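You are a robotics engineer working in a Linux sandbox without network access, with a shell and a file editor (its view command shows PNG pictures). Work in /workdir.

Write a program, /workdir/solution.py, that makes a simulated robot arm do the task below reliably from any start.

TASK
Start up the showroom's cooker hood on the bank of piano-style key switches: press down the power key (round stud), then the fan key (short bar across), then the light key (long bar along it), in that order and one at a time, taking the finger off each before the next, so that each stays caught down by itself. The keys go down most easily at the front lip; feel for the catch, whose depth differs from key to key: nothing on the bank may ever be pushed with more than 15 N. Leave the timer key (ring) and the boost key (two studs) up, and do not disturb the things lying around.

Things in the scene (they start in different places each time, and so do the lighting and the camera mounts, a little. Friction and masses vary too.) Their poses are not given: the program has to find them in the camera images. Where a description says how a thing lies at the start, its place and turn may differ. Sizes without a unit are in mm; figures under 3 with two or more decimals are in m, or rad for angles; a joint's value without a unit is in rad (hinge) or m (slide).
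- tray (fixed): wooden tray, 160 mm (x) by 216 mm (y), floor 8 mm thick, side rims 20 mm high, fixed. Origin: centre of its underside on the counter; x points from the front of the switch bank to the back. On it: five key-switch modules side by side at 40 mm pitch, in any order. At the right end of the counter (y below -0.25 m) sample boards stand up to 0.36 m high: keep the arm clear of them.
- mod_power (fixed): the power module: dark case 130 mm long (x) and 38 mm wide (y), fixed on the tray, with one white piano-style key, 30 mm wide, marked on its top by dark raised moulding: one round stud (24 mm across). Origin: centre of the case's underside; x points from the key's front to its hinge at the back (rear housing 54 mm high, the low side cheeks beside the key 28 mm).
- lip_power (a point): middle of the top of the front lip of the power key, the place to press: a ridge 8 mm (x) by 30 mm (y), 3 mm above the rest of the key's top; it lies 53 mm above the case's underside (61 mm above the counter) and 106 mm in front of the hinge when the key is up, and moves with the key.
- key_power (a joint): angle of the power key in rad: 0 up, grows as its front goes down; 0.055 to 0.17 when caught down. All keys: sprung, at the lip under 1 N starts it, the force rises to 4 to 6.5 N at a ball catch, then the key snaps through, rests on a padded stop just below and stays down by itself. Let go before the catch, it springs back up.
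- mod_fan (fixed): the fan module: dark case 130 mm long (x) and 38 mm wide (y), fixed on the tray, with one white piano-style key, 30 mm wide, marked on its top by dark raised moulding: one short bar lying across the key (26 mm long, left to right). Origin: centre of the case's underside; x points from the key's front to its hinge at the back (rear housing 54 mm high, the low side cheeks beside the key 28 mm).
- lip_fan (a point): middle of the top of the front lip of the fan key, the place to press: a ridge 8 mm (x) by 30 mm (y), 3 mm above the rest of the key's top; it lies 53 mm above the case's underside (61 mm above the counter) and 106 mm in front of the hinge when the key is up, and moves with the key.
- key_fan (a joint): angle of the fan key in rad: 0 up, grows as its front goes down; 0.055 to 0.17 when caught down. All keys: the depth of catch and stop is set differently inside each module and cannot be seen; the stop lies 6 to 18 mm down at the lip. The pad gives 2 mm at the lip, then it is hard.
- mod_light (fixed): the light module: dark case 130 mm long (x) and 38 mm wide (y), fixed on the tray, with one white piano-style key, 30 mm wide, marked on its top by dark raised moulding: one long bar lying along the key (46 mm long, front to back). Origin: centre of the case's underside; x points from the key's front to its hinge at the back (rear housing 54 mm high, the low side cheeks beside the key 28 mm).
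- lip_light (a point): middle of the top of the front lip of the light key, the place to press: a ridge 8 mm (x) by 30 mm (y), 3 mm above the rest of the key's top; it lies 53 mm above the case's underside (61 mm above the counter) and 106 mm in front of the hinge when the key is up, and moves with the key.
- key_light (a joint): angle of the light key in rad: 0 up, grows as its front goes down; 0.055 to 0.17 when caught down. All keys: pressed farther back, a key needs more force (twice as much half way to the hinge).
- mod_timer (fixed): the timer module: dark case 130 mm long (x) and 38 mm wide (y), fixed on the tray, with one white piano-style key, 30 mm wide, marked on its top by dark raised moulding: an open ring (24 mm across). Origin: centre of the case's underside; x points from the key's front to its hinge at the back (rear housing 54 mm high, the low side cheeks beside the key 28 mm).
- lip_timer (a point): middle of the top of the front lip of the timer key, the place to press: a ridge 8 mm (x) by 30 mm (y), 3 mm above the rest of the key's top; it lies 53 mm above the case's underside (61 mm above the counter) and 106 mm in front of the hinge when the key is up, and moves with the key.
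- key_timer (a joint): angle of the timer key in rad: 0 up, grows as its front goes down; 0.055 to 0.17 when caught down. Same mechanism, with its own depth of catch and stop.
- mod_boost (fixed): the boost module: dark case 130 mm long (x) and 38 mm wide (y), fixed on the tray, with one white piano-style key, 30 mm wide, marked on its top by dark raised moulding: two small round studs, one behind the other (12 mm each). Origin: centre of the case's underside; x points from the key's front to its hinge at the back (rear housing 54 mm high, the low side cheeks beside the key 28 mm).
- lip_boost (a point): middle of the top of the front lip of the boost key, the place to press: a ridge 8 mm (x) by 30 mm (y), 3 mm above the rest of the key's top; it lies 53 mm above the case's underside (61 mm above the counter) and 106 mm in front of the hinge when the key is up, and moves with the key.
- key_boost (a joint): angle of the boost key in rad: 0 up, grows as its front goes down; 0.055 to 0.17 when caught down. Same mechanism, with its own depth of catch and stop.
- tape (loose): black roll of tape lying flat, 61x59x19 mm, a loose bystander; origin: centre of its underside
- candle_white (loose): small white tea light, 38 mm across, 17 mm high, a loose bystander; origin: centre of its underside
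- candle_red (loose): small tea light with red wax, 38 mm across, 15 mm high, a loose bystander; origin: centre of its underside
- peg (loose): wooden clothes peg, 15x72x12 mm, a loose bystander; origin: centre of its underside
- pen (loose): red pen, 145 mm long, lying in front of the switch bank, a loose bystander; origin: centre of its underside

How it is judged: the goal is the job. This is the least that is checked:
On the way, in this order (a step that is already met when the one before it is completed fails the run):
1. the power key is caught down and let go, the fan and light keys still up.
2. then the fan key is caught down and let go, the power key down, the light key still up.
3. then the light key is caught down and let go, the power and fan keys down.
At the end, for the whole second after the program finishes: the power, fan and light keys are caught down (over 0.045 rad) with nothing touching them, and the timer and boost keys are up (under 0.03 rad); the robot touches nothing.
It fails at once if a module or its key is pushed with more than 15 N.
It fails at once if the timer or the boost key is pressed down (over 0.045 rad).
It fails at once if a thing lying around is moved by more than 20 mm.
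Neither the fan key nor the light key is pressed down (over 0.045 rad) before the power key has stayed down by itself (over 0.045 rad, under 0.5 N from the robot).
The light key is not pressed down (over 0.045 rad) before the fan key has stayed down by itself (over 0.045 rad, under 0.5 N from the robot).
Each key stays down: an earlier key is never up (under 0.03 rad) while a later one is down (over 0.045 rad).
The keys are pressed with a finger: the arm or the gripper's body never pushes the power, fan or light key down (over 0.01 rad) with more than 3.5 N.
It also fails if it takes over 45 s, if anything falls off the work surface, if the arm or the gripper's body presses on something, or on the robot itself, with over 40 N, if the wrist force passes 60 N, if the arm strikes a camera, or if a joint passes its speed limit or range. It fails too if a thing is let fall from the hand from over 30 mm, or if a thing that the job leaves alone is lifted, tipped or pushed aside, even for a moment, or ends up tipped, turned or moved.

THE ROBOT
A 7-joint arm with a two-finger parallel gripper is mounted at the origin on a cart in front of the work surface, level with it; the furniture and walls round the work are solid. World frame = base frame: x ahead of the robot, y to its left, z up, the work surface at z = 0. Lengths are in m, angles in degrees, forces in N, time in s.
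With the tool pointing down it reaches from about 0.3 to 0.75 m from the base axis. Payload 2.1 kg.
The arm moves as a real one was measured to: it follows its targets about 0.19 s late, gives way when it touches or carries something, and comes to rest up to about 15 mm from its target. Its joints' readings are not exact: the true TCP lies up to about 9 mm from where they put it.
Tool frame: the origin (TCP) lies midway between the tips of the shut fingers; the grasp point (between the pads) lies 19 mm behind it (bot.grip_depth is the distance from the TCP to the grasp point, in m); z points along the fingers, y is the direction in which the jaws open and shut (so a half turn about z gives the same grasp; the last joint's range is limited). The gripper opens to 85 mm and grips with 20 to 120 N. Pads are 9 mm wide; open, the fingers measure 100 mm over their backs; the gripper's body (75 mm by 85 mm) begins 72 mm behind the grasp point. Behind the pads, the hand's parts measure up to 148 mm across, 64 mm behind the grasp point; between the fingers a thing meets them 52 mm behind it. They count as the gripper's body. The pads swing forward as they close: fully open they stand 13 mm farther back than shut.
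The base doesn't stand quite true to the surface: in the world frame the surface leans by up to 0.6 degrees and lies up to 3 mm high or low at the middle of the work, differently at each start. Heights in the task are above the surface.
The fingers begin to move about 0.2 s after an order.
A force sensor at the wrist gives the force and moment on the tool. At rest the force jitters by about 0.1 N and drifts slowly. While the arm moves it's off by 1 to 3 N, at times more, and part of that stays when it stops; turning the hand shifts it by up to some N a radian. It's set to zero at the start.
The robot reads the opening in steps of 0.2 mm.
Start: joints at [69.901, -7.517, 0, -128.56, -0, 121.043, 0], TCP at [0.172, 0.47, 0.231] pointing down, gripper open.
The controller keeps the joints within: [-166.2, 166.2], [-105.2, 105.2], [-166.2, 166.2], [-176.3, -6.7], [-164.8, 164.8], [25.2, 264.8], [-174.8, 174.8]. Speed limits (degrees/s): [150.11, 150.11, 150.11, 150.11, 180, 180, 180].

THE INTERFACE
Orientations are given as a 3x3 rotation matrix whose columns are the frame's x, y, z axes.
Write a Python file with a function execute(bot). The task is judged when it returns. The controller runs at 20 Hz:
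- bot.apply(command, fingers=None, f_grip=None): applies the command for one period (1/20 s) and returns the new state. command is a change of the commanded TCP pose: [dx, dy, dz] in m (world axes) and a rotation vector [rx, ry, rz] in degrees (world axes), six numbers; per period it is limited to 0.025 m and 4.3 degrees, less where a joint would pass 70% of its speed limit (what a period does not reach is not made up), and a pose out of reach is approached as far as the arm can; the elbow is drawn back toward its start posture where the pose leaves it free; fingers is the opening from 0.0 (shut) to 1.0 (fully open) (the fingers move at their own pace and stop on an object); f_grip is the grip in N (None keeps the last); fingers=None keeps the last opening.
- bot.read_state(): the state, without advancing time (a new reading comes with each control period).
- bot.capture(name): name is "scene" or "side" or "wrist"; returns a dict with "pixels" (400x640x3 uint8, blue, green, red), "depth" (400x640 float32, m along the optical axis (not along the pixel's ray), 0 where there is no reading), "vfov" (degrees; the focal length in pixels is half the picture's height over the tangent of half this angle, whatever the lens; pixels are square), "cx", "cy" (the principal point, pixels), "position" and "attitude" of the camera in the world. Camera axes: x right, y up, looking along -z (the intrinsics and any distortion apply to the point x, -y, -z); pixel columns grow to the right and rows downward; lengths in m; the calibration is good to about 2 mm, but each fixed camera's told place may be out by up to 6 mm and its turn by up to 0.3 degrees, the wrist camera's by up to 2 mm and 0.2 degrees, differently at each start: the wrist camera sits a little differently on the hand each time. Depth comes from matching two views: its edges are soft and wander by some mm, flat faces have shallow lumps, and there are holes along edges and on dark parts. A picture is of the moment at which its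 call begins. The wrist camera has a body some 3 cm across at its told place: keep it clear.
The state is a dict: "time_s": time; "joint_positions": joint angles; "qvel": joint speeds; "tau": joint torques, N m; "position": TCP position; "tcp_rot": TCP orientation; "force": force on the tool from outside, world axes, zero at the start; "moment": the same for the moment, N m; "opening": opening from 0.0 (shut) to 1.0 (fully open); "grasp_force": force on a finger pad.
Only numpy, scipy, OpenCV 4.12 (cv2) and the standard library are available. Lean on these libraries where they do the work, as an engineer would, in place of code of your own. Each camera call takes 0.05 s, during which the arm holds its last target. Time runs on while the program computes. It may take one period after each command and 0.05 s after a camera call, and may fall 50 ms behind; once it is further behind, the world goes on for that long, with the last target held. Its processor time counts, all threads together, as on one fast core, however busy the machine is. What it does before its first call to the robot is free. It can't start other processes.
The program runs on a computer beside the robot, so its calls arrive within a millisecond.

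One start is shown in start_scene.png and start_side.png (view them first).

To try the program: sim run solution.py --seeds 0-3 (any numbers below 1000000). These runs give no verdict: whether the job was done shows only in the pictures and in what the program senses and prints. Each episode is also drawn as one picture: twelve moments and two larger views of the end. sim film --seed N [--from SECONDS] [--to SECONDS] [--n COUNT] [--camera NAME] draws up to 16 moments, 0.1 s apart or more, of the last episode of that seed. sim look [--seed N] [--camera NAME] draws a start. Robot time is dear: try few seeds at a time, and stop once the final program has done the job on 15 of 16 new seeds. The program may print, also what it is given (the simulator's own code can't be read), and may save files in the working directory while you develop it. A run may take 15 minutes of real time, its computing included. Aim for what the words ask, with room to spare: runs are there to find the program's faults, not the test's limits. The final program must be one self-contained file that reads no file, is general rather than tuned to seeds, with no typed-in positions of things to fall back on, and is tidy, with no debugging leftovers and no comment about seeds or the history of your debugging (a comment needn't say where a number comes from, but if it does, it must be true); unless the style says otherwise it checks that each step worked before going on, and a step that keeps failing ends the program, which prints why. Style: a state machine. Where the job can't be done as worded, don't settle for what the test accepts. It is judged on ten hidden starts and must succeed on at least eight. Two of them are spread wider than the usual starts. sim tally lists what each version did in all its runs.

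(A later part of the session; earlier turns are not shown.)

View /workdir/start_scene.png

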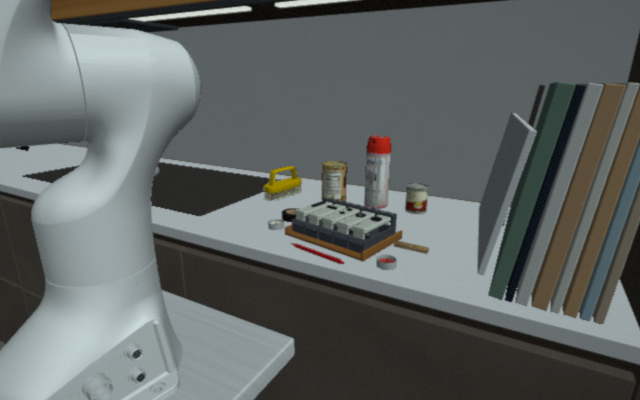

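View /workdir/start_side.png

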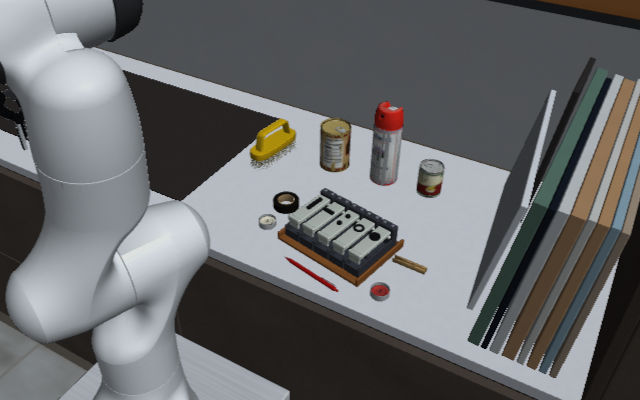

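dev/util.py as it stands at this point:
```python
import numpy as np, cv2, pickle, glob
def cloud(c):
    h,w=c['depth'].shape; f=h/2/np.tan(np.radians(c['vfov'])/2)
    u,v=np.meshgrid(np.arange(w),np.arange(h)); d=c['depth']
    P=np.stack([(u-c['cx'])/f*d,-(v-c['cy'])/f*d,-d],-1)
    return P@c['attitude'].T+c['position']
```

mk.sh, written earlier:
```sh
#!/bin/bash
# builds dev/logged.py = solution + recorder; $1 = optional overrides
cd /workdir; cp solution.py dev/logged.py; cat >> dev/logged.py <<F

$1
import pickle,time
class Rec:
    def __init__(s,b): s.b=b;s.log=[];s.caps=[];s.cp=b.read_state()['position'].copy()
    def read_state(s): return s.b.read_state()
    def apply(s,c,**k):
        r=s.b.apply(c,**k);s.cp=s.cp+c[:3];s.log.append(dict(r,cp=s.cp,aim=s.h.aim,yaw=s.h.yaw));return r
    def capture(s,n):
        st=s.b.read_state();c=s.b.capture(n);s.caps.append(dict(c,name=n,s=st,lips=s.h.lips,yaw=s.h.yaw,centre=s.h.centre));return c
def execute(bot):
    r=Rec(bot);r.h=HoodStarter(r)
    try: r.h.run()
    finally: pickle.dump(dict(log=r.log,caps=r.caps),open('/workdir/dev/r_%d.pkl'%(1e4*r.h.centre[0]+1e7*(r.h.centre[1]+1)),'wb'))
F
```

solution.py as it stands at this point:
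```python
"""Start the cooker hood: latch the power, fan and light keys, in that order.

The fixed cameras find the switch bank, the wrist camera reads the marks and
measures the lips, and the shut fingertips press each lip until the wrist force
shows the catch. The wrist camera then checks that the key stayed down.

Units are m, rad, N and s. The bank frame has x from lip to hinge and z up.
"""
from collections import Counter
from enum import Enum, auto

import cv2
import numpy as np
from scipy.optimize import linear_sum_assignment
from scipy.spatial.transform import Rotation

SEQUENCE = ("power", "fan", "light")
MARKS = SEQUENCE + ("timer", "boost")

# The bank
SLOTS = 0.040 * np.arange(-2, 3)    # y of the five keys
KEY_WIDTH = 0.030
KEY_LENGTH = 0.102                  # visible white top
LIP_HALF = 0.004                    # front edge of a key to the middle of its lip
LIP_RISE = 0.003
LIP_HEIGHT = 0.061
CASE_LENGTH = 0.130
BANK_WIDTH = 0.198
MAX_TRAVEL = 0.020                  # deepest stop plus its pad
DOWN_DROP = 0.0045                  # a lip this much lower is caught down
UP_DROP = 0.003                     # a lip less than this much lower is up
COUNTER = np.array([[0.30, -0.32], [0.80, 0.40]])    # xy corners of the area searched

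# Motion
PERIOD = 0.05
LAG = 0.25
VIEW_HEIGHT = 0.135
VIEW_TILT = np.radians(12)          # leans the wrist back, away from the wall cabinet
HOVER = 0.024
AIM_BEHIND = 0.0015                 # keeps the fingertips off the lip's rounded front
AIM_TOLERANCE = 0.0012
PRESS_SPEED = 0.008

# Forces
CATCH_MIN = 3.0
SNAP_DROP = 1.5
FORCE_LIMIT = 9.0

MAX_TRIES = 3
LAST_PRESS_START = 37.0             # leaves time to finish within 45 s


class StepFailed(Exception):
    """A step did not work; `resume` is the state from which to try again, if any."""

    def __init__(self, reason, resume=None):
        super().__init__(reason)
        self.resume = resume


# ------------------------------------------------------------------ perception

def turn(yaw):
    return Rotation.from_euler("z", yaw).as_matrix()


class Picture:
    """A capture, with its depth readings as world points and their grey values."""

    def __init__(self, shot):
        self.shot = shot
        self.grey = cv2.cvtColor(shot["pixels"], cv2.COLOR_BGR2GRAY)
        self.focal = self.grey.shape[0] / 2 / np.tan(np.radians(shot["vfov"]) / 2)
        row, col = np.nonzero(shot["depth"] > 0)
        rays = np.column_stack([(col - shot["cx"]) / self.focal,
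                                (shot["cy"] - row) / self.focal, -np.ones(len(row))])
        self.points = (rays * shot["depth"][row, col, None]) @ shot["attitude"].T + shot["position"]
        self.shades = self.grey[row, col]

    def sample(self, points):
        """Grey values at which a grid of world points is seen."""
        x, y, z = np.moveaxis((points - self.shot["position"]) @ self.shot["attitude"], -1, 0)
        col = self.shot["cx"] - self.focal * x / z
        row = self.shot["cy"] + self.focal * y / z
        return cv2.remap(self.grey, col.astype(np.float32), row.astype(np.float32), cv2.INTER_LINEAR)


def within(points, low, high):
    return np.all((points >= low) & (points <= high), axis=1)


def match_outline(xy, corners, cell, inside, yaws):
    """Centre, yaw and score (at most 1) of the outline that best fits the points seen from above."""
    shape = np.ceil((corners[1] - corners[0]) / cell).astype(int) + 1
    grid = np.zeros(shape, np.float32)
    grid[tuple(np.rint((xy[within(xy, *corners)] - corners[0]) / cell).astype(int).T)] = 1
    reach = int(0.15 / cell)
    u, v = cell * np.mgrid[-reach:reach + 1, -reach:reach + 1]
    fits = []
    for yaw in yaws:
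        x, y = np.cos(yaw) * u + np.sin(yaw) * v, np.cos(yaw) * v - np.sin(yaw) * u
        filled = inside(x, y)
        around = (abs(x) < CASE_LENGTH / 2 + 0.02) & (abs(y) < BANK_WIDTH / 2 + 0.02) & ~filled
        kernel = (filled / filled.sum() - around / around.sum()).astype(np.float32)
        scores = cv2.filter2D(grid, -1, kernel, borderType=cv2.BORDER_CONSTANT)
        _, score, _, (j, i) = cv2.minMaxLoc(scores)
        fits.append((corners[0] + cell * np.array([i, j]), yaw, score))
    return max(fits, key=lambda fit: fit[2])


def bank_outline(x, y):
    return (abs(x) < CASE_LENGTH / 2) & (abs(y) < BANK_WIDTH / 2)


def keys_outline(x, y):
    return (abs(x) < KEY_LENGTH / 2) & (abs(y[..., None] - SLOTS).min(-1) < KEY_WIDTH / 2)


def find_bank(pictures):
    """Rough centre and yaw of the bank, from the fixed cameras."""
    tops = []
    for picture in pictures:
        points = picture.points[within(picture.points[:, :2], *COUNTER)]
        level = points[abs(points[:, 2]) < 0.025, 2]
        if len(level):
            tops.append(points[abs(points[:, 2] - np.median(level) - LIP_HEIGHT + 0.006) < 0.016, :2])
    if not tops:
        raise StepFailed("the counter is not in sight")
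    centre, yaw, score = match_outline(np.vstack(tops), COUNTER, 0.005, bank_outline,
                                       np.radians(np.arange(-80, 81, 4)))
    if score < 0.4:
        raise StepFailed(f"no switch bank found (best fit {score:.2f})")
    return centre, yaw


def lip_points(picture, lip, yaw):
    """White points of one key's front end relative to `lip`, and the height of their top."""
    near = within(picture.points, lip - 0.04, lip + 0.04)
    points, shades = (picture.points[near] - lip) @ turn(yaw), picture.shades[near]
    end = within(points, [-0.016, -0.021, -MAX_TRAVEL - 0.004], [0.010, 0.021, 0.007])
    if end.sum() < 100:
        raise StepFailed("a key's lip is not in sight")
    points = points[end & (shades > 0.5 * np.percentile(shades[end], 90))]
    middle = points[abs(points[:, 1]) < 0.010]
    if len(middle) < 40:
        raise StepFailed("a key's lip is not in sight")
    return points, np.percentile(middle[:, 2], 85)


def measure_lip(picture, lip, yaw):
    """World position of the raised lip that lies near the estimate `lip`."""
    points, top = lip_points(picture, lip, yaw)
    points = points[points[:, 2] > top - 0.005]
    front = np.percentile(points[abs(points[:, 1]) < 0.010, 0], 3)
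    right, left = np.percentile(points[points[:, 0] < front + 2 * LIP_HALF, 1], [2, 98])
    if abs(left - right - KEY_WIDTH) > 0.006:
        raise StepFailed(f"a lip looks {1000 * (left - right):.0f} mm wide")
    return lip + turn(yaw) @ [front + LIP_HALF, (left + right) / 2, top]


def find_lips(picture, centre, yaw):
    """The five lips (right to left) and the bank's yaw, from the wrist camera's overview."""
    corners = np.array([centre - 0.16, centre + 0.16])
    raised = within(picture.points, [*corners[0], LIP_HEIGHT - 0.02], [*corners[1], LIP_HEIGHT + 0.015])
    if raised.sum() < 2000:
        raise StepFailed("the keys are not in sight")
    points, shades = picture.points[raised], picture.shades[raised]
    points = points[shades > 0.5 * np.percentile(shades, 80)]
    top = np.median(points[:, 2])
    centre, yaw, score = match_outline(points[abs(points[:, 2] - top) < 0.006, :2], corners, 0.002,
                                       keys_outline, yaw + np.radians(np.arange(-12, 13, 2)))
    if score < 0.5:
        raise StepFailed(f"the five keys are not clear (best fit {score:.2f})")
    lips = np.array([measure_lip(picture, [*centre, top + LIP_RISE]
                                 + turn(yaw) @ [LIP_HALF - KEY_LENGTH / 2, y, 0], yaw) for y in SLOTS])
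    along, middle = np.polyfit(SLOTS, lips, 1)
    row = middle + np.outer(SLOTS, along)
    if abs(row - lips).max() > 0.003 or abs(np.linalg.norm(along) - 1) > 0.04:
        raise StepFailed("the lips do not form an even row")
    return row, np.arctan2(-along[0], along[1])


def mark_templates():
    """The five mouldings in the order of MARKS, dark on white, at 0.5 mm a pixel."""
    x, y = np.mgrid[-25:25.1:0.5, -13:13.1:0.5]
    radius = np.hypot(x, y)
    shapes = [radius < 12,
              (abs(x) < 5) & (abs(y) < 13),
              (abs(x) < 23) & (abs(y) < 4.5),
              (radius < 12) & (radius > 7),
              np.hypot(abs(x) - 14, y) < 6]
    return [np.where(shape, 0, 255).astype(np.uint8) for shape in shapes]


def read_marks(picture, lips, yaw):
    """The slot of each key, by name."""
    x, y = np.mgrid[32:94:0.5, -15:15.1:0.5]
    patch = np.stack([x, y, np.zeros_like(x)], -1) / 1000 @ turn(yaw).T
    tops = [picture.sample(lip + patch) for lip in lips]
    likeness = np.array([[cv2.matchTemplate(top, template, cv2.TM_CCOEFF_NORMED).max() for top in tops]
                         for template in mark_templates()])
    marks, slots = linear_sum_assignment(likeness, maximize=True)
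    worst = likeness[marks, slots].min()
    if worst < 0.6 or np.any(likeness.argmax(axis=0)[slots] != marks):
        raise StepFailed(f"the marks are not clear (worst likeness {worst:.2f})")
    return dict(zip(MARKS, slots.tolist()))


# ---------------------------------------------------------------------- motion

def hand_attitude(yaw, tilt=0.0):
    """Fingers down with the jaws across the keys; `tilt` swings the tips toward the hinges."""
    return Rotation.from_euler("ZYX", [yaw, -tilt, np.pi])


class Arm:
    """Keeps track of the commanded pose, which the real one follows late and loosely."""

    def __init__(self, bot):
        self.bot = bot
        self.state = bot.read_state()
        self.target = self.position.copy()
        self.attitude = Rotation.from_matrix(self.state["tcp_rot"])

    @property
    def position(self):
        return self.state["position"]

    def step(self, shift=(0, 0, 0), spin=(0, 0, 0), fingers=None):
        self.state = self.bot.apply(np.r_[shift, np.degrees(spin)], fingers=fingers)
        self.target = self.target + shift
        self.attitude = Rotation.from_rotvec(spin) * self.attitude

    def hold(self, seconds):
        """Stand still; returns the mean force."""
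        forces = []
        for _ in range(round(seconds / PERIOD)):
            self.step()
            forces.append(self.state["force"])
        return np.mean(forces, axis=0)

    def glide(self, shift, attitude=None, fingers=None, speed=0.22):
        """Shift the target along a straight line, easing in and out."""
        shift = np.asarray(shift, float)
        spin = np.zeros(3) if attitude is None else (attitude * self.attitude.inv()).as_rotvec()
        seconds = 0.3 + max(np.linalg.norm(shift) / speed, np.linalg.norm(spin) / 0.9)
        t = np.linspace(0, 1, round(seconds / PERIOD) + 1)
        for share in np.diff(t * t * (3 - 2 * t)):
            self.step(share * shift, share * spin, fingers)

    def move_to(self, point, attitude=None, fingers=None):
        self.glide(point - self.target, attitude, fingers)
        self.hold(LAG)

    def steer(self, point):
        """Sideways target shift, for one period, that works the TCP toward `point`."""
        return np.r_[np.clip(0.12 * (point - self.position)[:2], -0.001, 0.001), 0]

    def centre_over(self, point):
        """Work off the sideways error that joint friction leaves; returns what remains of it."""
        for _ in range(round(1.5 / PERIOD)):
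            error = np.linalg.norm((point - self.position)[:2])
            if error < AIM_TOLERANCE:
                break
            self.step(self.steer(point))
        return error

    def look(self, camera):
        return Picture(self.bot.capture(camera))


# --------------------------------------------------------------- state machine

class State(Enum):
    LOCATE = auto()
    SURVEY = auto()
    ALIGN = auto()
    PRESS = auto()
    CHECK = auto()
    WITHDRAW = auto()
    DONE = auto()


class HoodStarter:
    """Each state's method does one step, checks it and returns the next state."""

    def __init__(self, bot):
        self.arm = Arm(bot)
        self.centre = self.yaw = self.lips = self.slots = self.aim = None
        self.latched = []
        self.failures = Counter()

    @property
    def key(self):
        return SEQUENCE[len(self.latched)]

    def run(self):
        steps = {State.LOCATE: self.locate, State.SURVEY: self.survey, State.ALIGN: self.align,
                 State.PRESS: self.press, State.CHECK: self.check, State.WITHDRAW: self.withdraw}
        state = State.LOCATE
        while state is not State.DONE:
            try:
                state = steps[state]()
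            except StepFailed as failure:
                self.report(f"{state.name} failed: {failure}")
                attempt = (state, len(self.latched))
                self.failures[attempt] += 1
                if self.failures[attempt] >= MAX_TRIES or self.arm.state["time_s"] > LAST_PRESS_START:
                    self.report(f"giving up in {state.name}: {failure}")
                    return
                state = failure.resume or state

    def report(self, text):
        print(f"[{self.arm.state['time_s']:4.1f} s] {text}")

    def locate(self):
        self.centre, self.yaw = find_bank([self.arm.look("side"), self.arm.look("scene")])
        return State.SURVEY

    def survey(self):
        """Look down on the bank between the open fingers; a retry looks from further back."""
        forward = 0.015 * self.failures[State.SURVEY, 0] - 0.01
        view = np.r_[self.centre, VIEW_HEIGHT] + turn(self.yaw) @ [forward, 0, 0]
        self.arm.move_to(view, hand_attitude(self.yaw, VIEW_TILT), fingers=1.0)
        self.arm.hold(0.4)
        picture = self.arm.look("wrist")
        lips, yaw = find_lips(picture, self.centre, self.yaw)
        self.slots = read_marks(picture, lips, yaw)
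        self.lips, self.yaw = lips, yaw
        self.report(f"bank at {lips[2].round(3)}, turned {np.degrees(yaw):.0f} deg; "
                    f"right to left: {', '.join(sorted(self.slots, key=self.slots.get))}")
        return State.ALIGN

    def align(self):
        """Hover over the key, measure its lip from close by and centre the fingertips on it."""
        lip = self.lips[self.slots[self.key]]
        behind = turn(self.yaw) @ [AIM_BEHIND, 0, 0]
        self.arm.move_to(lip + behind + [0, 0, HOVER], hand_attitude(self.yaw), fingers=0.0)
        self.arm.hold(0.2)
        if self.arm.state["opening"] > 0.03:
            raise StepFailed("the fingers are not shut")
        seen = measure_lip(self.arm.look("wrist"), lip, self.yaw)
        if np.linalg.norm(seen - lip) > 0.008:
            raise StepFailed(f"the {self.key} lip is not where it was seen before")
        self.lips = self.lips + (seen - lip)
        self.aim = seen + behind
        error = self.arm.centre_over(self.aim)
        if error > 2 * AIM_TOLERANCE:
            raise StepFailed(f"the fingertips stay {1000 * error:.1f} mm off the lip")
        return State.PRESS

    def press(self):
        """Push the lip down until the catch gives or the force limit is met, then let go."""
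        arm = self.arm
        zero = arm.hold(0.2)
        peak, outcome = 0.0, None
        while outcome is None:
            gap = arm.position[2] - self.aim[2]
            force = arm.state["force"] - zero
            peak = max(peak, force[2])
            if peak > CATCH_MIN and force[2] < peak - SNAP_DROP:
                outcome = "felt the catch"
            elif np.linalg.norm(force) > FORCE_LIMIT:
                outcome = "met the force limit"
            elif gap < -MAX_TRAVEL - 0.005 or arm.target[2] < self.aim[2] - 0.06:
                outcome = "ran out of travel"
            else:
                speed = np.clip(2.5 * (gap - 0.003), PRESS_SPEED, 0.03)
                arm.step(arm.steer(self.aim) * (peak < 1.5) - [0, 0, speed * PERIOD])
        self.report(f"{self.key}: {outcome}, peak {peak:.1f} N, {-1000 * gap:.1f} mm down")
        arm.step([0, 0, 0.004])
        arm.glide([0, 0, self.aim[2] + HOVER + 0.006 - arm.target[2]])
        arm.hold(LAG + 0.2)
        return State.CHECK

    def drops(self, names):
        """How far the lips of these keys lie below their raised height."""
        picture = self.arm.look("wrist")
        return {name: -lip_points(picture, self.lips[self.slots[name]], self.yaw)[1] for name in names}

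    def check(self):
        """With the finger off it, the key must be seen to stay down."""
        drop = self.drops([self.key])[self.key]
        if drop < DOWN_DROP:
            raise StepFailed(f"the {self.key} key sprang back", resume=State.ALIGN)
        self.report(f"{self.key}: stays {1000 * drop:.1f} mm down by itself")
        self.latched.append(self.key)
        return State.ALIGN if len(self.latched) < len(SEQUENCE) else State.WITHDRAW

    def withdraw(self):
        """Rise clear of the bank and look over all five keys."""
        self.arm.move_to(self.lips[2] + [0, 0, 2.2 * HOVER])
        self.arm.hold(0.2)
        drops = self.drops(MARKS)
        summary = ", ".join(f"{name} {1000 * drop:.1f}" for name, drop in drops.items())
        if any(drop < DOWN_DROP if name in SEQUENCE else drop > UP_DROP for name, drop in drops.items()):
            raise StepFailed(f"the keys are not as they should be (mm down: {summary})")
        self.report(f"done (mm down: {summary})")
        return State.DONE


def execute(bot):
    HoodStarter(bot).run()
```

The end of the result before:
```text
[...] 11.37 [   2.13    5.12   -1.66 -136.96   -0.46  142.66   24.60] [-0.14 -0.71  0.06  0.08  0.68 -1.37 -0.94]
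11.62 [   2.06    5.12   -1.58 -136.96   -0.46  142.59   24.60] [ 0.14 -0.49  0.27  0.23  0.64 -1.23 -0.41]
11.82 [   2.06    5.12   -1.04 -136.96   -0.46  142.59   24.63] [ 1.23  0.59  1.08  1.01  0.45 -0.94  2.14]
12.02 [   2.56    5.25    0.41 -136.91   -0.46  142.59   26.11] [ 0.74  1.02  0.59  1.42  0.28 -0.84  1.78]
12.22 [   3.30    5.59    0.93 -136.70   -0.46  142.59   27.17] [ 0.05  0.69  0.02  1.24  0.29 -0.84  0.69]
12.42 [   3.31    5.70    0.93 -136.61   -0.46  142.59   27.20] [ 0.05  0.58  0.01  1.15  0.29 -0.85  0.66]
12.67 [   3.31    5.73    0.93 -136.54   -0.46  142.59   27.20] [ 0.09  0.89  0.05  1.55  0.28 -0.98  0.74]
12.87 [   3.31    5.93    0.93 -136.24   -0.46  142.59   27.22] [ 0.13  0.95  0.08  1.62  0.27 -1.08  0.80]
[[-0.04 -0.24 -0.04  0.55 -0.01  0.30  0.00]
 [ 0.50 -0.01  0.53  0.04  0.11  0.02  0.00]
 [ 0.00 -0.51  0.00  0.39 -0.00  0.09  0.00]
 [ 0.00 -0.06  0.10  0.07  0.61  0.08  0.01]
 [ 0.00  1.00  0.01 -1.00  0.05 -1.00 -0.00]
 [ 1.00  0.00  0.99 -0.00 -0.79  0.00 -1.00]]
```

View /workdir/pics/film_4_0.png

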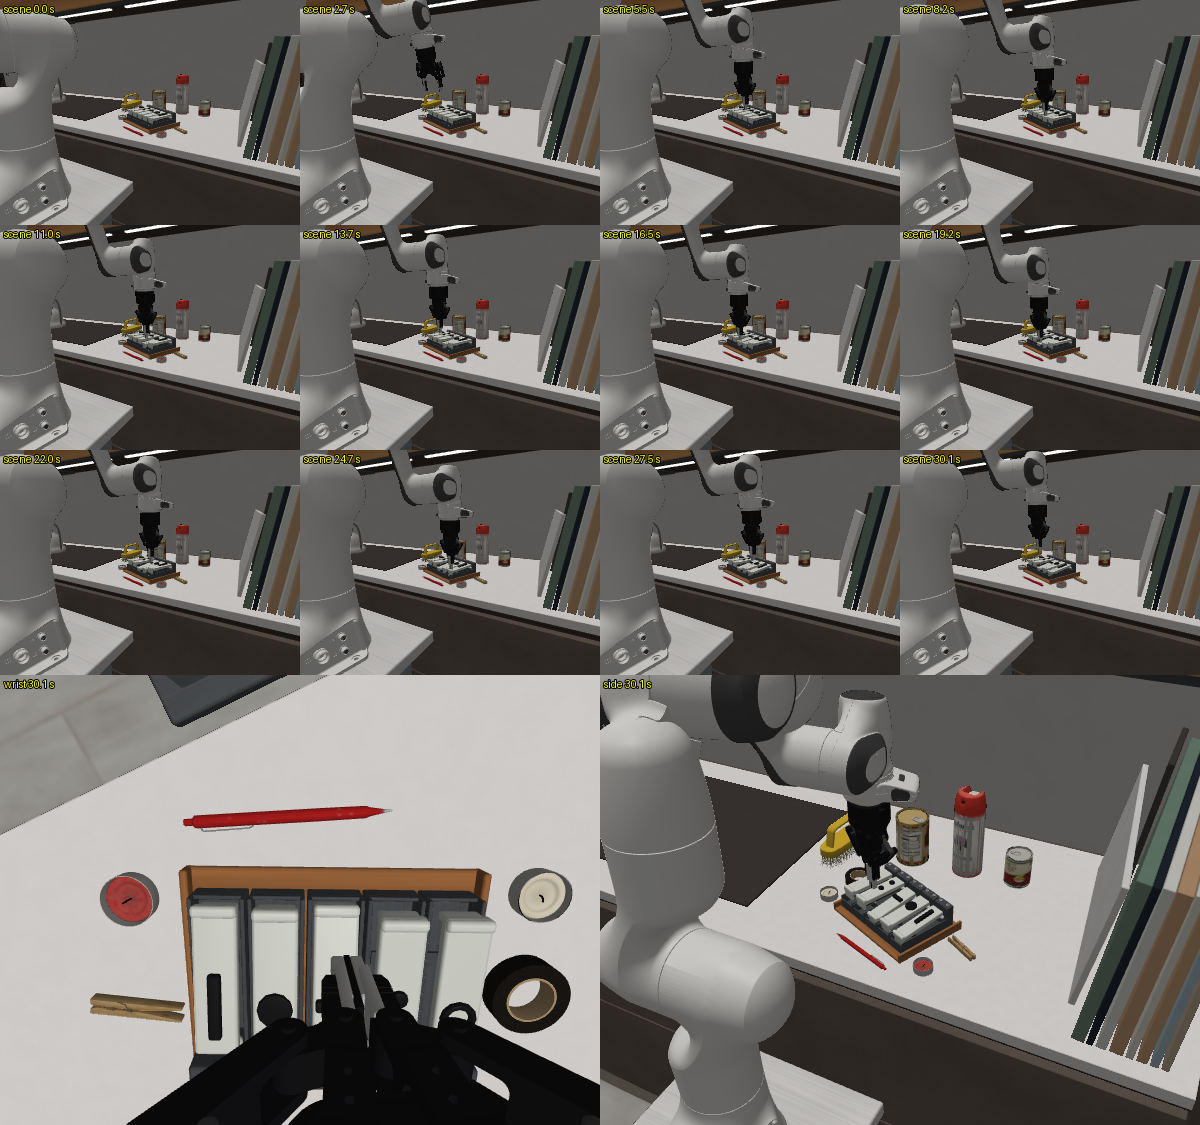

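```bash
cd /workdir; python3 - <<'E'
s=open('solution.py').read()
def rep(a,b):
    global s
    assert s.count(a)==1,a
    s=s.replace(a,b)
def between(a,b,new):
    global s
    i=s.index(a);j=s.index(b,i);s=s[:i]+new+s[j:]
between('DOWN_DROP =','COUNTER =','DOWN_DROP = 0.0035                  # lip drop that tells a caught key (about 6 mm or more) from a raised one\n')
between('AIM_TOLERANCE =','class StepFailed','''AIM_TOLERANCE = 0.002
FRICTION_LEAD = 0.005               # joint friction leaves the descending hand about this far short in reach
TOUCH_GAP = 0.003
PRESS_SPEED = 0.010

# Forces
CATCH_MIN = 3.0                     # a lower peak is not the catch
FORCE_SWING = 1.5                   # the fall that marks the snap, and the rise that marks the pad
PUSH_LIMIT = 8.5                    # vertical
FORCE_LIMIT = 10.5                  # in any direction

MAX_TRIES = 3
DEADLINE = 42.0


''')
between('    def steer(','    def look(','''    def sink(self, aim, speed):
        """Descend for one period, working off any sideways distance from `aim` above 0.7 mm."""
        error = (aim - self.position)[:2]
        excess = error - np.clip(error, -0.0007, 0.0007)
        self.step(np.r_[np.clip(0.15 * excess, -0.001, 0.001), -speed * PERIOD])

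''')
rep("    ALIGN = auto()\n    PRESS = auto()\n","    HOVER = auto()\n    APPROACH = auto()\n    PRESS = auto()\n    RELEASE = auto()\n")
between('    def run(self)','    def report','''    def run(self):
        steps = {State.LOCATE: self.locate, State.SURVEY: self.survey, State.HOVER: self.hover,
                 State.APPROACH: self.approach, State.PRESS: self.press, State.RELEASE: self.release,
                 State.WITHDRAW: self.withdraw}
        state = State.LOCATE
        while state is not State.DONE:
            if self.arm.time > DEADLINE and state is not State.RELEASE:
                self.report(f"giving up before {state.name}: out of time")
                return
            try:
                state = steps[state]()
            except StepFailed as failure:
                attempt = (state, len(self.latched))
                self.failures[attempt] += 1
                if self.failures[attempt] >= MAX_TRIES:
                    self.report(f"giving up in {state.name}: {failure}")
                    return
                self.report(f"{state.name} failed, trying again: {failure}")
                state = failure.resume or state

''')
rep("    CHECK = auto()\n","")
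rep("self.arm.state['time_s']:4.1f","self.arm.time:4.1f")
rep('''    def step(self, shift''','''    @property
    def time(self):
        return self.state["time_s"]

    def step(self, shift''')
rep("self.slots = self.aim = None","self.slots = self.aim = self.tare = None")
rep("        return State.ALIGN\n\n    def align","        return State.HOVER\n\n    def align")
between('    def align','    def withdraw','''    def hover(self):
        """Stop over the key with the fingers shut, measure its lip from close by and tare the force."""
        lip = self.lips[self.slots[self.key]]
        behind = turn(self.yaw) @ [AIM_BEHIND, 0, 0]
        lead = FRICTION_LEAD * np.r_[lip[:2], 0] / np.linalg.norm(lip[:2])
        self.arm.move_to(lip + behind + lead + [0, 0, HOVER], hand_attitude(self.yaw), fingers=0.0)
        self.tare = self.arm.hold(0.3)
        if self.arm.state["opening"] > 0.03:
            raise StepFailed("the fingers are not shut")
        seen = measure_lip(self.arm.look("wrist"), lip, self.yaw)
        if np.linalg.norm(seen - lip) > 0.008:
            raise StepFailed(f"the {self.key} lip is not where it was seen before")
        self.lips = self.lips + (seen - lip)
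        self.aim = seen + behind
        return State.APPROACH

    def approach(self):
        """Sink to just above the lip, and wait there until the fingertips are centred on it."""
        arm, end = self.arm, self.arm.time + 4.0
        while arm.time < end and np.linalg.norm(arm.state["force"] - self.tare) < PUSH_LIMIT / 2:
            offset = arm.position - self.aim
            if offset[2] > TOUCH_GAP:
                arm.sink(self.aim, np.clip(1.5 * offset[2], PRESS_SPEED / 2, 0.025))
            elif np.linalg.norm(offset[:2]) > AIM_TOLERANCE:
                arm.sink(self.aim, 0.0)
            else:
                return State.PRESS
        self.lift()
        raise StepFailed(f"the fingertips did not come freely to the {self.key} lip", resume=State.HOVER)

    def press(self):
        """Push through the catch (the force peaks and falls) to the pad (it rises again)."""
        arm, end = self.arm, self.arm.time + 5.0
        peak, valley, outcome = 0.0, None, None
        while outcome is None:
            arm.sink(self.aim, PRESS_SPEED)
            force = arm.state["force"] - self.tare
            push, depth = force[2], self.aim[2] - arm.position[2]
            peak = max(peak, push)
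            if valley is not None:
                valley = min(valley, push)
            elif peak > CATCH_MIN and push < peak - FORCE_SWING:
                valley = push
            if valley is not None and push > valley + FORCE_SWING:
                outcome = "felt the catch and the pad"
            elif push > PUSH_LIMIT or np.linalg.norm(force) > FORCE_LIMIT:
                outcome = "stopped at the force limit"
            elif depth > MAX_TRAVEL + 0.004 or arm.time > end:
                outcome = "felt no stop"
        self.report(f"{self.key}: {outcome}, {1000 * depth:.1f} mm down, peak {peak:.1f} N")
        return State.RELEASE

    def release(self):
        """Take the finger off the key and see that it stays down by itself."""
        self.lift()
        drop = self.drops([self.key])[self.key]
        if drop < DOWN_DROP:
            raise StepFailed(f"the {self.key} key sprang back", resume=State.HOVER)
        self.report(f"{self.key}: stays {1000 * drop:.1f} mm down by itself")
        self.latched.append(self.key)
        return State.HOVER if len(self.latched) < len(SEQUENCE) else State.WITHDRAW

''')
rep('''    def locate(self):''','''    def lift(self):
        """Unload the finger at once, then rise clear of the keys."""
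        self.arm.step([0, 0, 0.005])
        self.arm.move_to(self.aim + [0, 0, HOVER + 0.008])
        self.arm.hold(0.2)

    def drops(self, names):
        """How far the lips of these keys lie below their raised height."""
        picture = self.arm.look("wrist")
        return {name: -lip_points(picture, self.lips[self.slots[name]], self.yaw)[1] for name in names}

    def locate(self):''')
rep("if any(drop < DOWN_DROP if name in SEQUENCE else drop > UP_DROP for name, drop in drops.items()):","if {name for name, drop in drops.items() if drop >= DOWN_DROP} != set(SEQUENCE):")
rep("np.arange(-12, 13, 2)","np.arange(-20, 21, 2)")
rep("shades > 0.5 * np.percentile(shades, 80)","shades > 0.6 * np.percentile(shades, 80)")
rep("a retry looks from further back","a retry looks from nearer the hinges")
open('solution.py','w').write(s)
E
rm dev/r_*; dev/mk.sh; sim run dev/logged.py --seeds 1-4
cat > dev/sum.py <<'E'
from util import *
import os
np.set_printoptions(precision=1,suppress=True,linewidth=200,floatmode='fixed')
for f in sorted(glob.glob('r_*'),key=os.path.getmtime):
    d=pickle.load(open(f,'rb'));print(f);g={}
    for l in d['log']:
        if l['aim'] is not None: g.setdefault(tuple(l['aim']),[]).append(l)
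    for aim,L in g.items():
        a=L[0]['yaw'];R=np.array([[np.cos(a),-np.sin(a),0],[np.sin(a),np.cos(a),0],[0,0,1]])
        E=np.array([(l['position']-aim)@R*1000 for l in L]);F=np.array([l['force']-L[0]['force'] for l in L]);b=E[:,2].argmin()
        i=np.argmax(E[:,2]<3);k=E[i:b+1]
        print(' hover',E[0],'t3mm %.2f tbottom %.2f'%(i*.05,b*.05),'x',k[:,0].min().round(1),k[:,0].max().round(1),'y',k[:,1].min().round(1),k[:,1].max().round(1),'Fapp %.1f Fmax %.1f'%(np.linalg.norm(F[:i],axis=1).max(),np.linalg.norm(F[:b+10],axis=1).max()),'cmd',(L[i]['cp']-aim)@R*1000,'minz transit %.1f'%E[b+20:,2].min())
E
cd dev; python3 sum.py
```

```text
seed 1: ran (23.56 s, 0.11 s of it while the program computed)
  peaks (forces smoothed over 0.04 s; joint_speed as a share of its limit): {'wrist_N': 6.61, 'joint_speed': 0.23}
  printed:
    [ 4.2 s] bank at [ 0.456 -0.131  0.064], turned -12 deg; right to left: light, timer, fan, boost, power
    [ 8.7 s] power: felt the catch and the pad, 10.4 mm down, peak 4.5 N
    [ 9.7 s] power: stays 9.7 mm down by itself
    [14.7 s] fan: felt the catch and the pad, 18.3 mm down, peak 4.8 N
    [15.8 s] fan: stays 17.6 mm down by itself
    [20.1 s] light: felt the catch and the pad, 10.8 mm down, peak 4.4 N
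    [21.1 s] light: stays 9.8 mm down by itself
    [22.2 s] done (mm down: power 8.8, fan 17.1, light 9.2, timer -0.6, boost -0.9)
seed 2: ran (22.46 s, 0.16 s of it while the program computed)
  peaks (forces smoothed over 0.04 s; joint_speed as a share of its limit): {'wrist_N': 8.3, 'joint_speed': 0.19}
  printed:
    [ 3.9 s] bank at [ 0.493 -0.004  0.062], turned -12 deg; right to left: boost, light, fan, power, timer
    [ 8.4 s] power: felt the catch and the pad, 9.0 mm down, peak 5.1 N
    [ 9.4 s] power: stays 8.5 mm down by itself
    [14.2 s] fan: felt the catch and the pad, 17.2 mm down, peak 5.5 N
    [15.2 s] fan: stays 17.8 mm down by itself
    [19.1 s] light: felt the catch and the pad, 7.9 mm down, peak 4.8 N
    [20.1 s] light: stays 8.3 mm down by itself
    [21.1 s] done (mm down: power 8.4, fan 17.6, light 8.2, timer -0.2, boost -0.0)
seed 3: ran (23.37 s, 0.07 s of it while the program computed)
  peaks (forces smoothed over 0.04 s; joint_speed as a share of its limit): {'wrist_N': 7.17, 'joint_speed': 0.2}
  printed:
    [ 3.8 s] bank at [ 0.466 -0.008  0.06 ], turned -6 deg; right to left: power, boost, fan, light, timer
    [ 8.1 s] power: felt the catch and the pad, 9.4 mm down, peak 4.9 N
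    [ 9.1 s] power: stays 8.2 mm down by itself
    [14.1 s] fan: felt the catch and the pad, 18.6 mm down, peak 5.3 N
    [15.2 s] fan: stays 17.6 mm down by itself
    [20.0 s] light: felt the catch and the pad, 17.1 mm down, peak 4.9 N
    [21.0 s] light: stays 17.0 mm down by itself
    [22.0 s] done (mm down: power 8.7, fan 17.7, light 17.0, timer 0.4, boost 0.6)
seed 4: ran (23.08 s, 0.13 s of it while the program computed)
  peaks (forces smoothed over 0.04 s; joint_speed as a share of its limit): {'wrist_N': 7.6, 'joint_speed': 0.19}
  printed:
    [ 3.9 s] bank at [ 0.498 -0.026  0.065], turned 2 deg; right to left: boost, fan, timer, light, power
    [ 8.2 s] power: felt the catch and the pad, 8.2 mm down, peak 5.4 N
    [ 9.2 s] power: stays 8.8 mm down by itself
    [14.5 s] fan: felt the catch and the pad, 17.8 mm down, peak 6.3 N
    [15.5 s] fan: stays 18.4 mm down by itself
    [19.7 s] light: felt the catch and the pad, 10.0 mm down, peak 4.4 N
    [20.7 s] light: stays 11.0 mm down by itself
    [21.7 s] done (mm down: power 8.5, fan 18.7, light 11.2, timer 0.3, boost 0.6)
seed 1 drawn, picture: /workdir/pics/film_8_1.png
seed 2 drawn, picture: /workdir/pics/film_8_2.png
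seed 3 drawn, picture: /workdir/pics/film_8_3.png
seed 4 drawn, picture: /workdir/pics/film_8_4.png
4 run
r_9955400.pkl
 hover [ 3.4 -1.9 21.8] t3mm 1.20 tbottom 3.15 x -2.3 -0.4 y -1.2 0.1 Fapp 0.9 Fmax 7.3 cmd [4.5 2.6 1.3] minz transit 22.2
 hover [ 7.0  1.1 22.7] t3mm 1.20 tbottom 3.70 x -2.4 -1.5 y 0.2 0.6 Fapp 1.0 Fmax 8.7 cmd [1.9 0.6 0.8] minz transit 24.1
 hover [ 6.4  1.0 24.4] t3mm 1.20 tbottom 2.80 x -2.1 -0.8 y 0.5 0.7 Fapp 1.0 Fmax 6.4 cmd [ 1.4 -0.0  0.8] minz transit 27.7
r_9955200.pkl
 hover [ 5.0 -0.4 22.7] t3mm 1.25 tbottom 2.90 x -1.7 -0.3 y -0.4 -0.2 Fapp 0.9 Fmax 6.3 cmd [1.4 1.0 0.5] minz transit 23.2
 hover [ 0.0 -1.1 22.8] t3mm 1.15 tbottom 3.70 x -1.6 -0.5 y -1.2 -0.5 Fapp 0.8 Fmax 7.3 cmd [5.1 0.5 1.3] minz transit 23.0
 hover [-1.2 -1.6 22.9] t3mm 1.15 tbottom 3.70 x -0.9 0.4 y -0.5 -0.2 Fapp 1.1 Fmax 6.7 cmd [7.1 1.9 1.7] minz transit 28.6
r_8655100.pkl
 hover [ 1.8 -4.4 21.5] t3mm 1.20 tbottom 3.00 x -1.0 0.2 y 0.1 0.6 Fapp 0.9 Fmax 6.5 cmd [7.2 3.4 1.4] minz transit 24.4
 hover [ 5.0  1.2 24.5] t3mm 1.25 tbottom 3.80 x -2.1 -0.4 y 0.3 0.6 Fapp 0.9 Fmax 6.7 cmd [1.1 0.2 0.6] minz transit 23.3
 hover [ 3.2  1.1 23.0] t3mm 1.20 tbottom 3.05 x -0.7 0.6 y 0.2 0.4 Fapp 0.9 Fmax 6.2 cmd [ 4.2 -0.4  1.2] minz transit 28.0
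r_9805450.pkl
 hover [ 2.2 -4.2 21.1] t3mm 1.20 tbottom 2.80 x -1.9 -0.2 y -0.7 -0.3 Fapp 1.1 Fmax 7.8 cmd [6.9 1.9 1.3] minz transit 24.2
 hover [ 3.9  2.7 24.2] t3mm 1.25 tbottom 3.85 x -0.7 1.3 y 0.2 0.3 Fapp 1.1 Fmax 7.3 cmd [ 4.2 -0.9  1.0] minz transit 23.6
 hover [ 3.2  1.3 23.9] t3mm 1.20 tbottom 2.95 x -2.2 -0.5 y -0.8 -0.6 Fapp 1.0 Fmax 6.8 cmd [ 1.3 -2.2  0.6] minz transit 27.9
```

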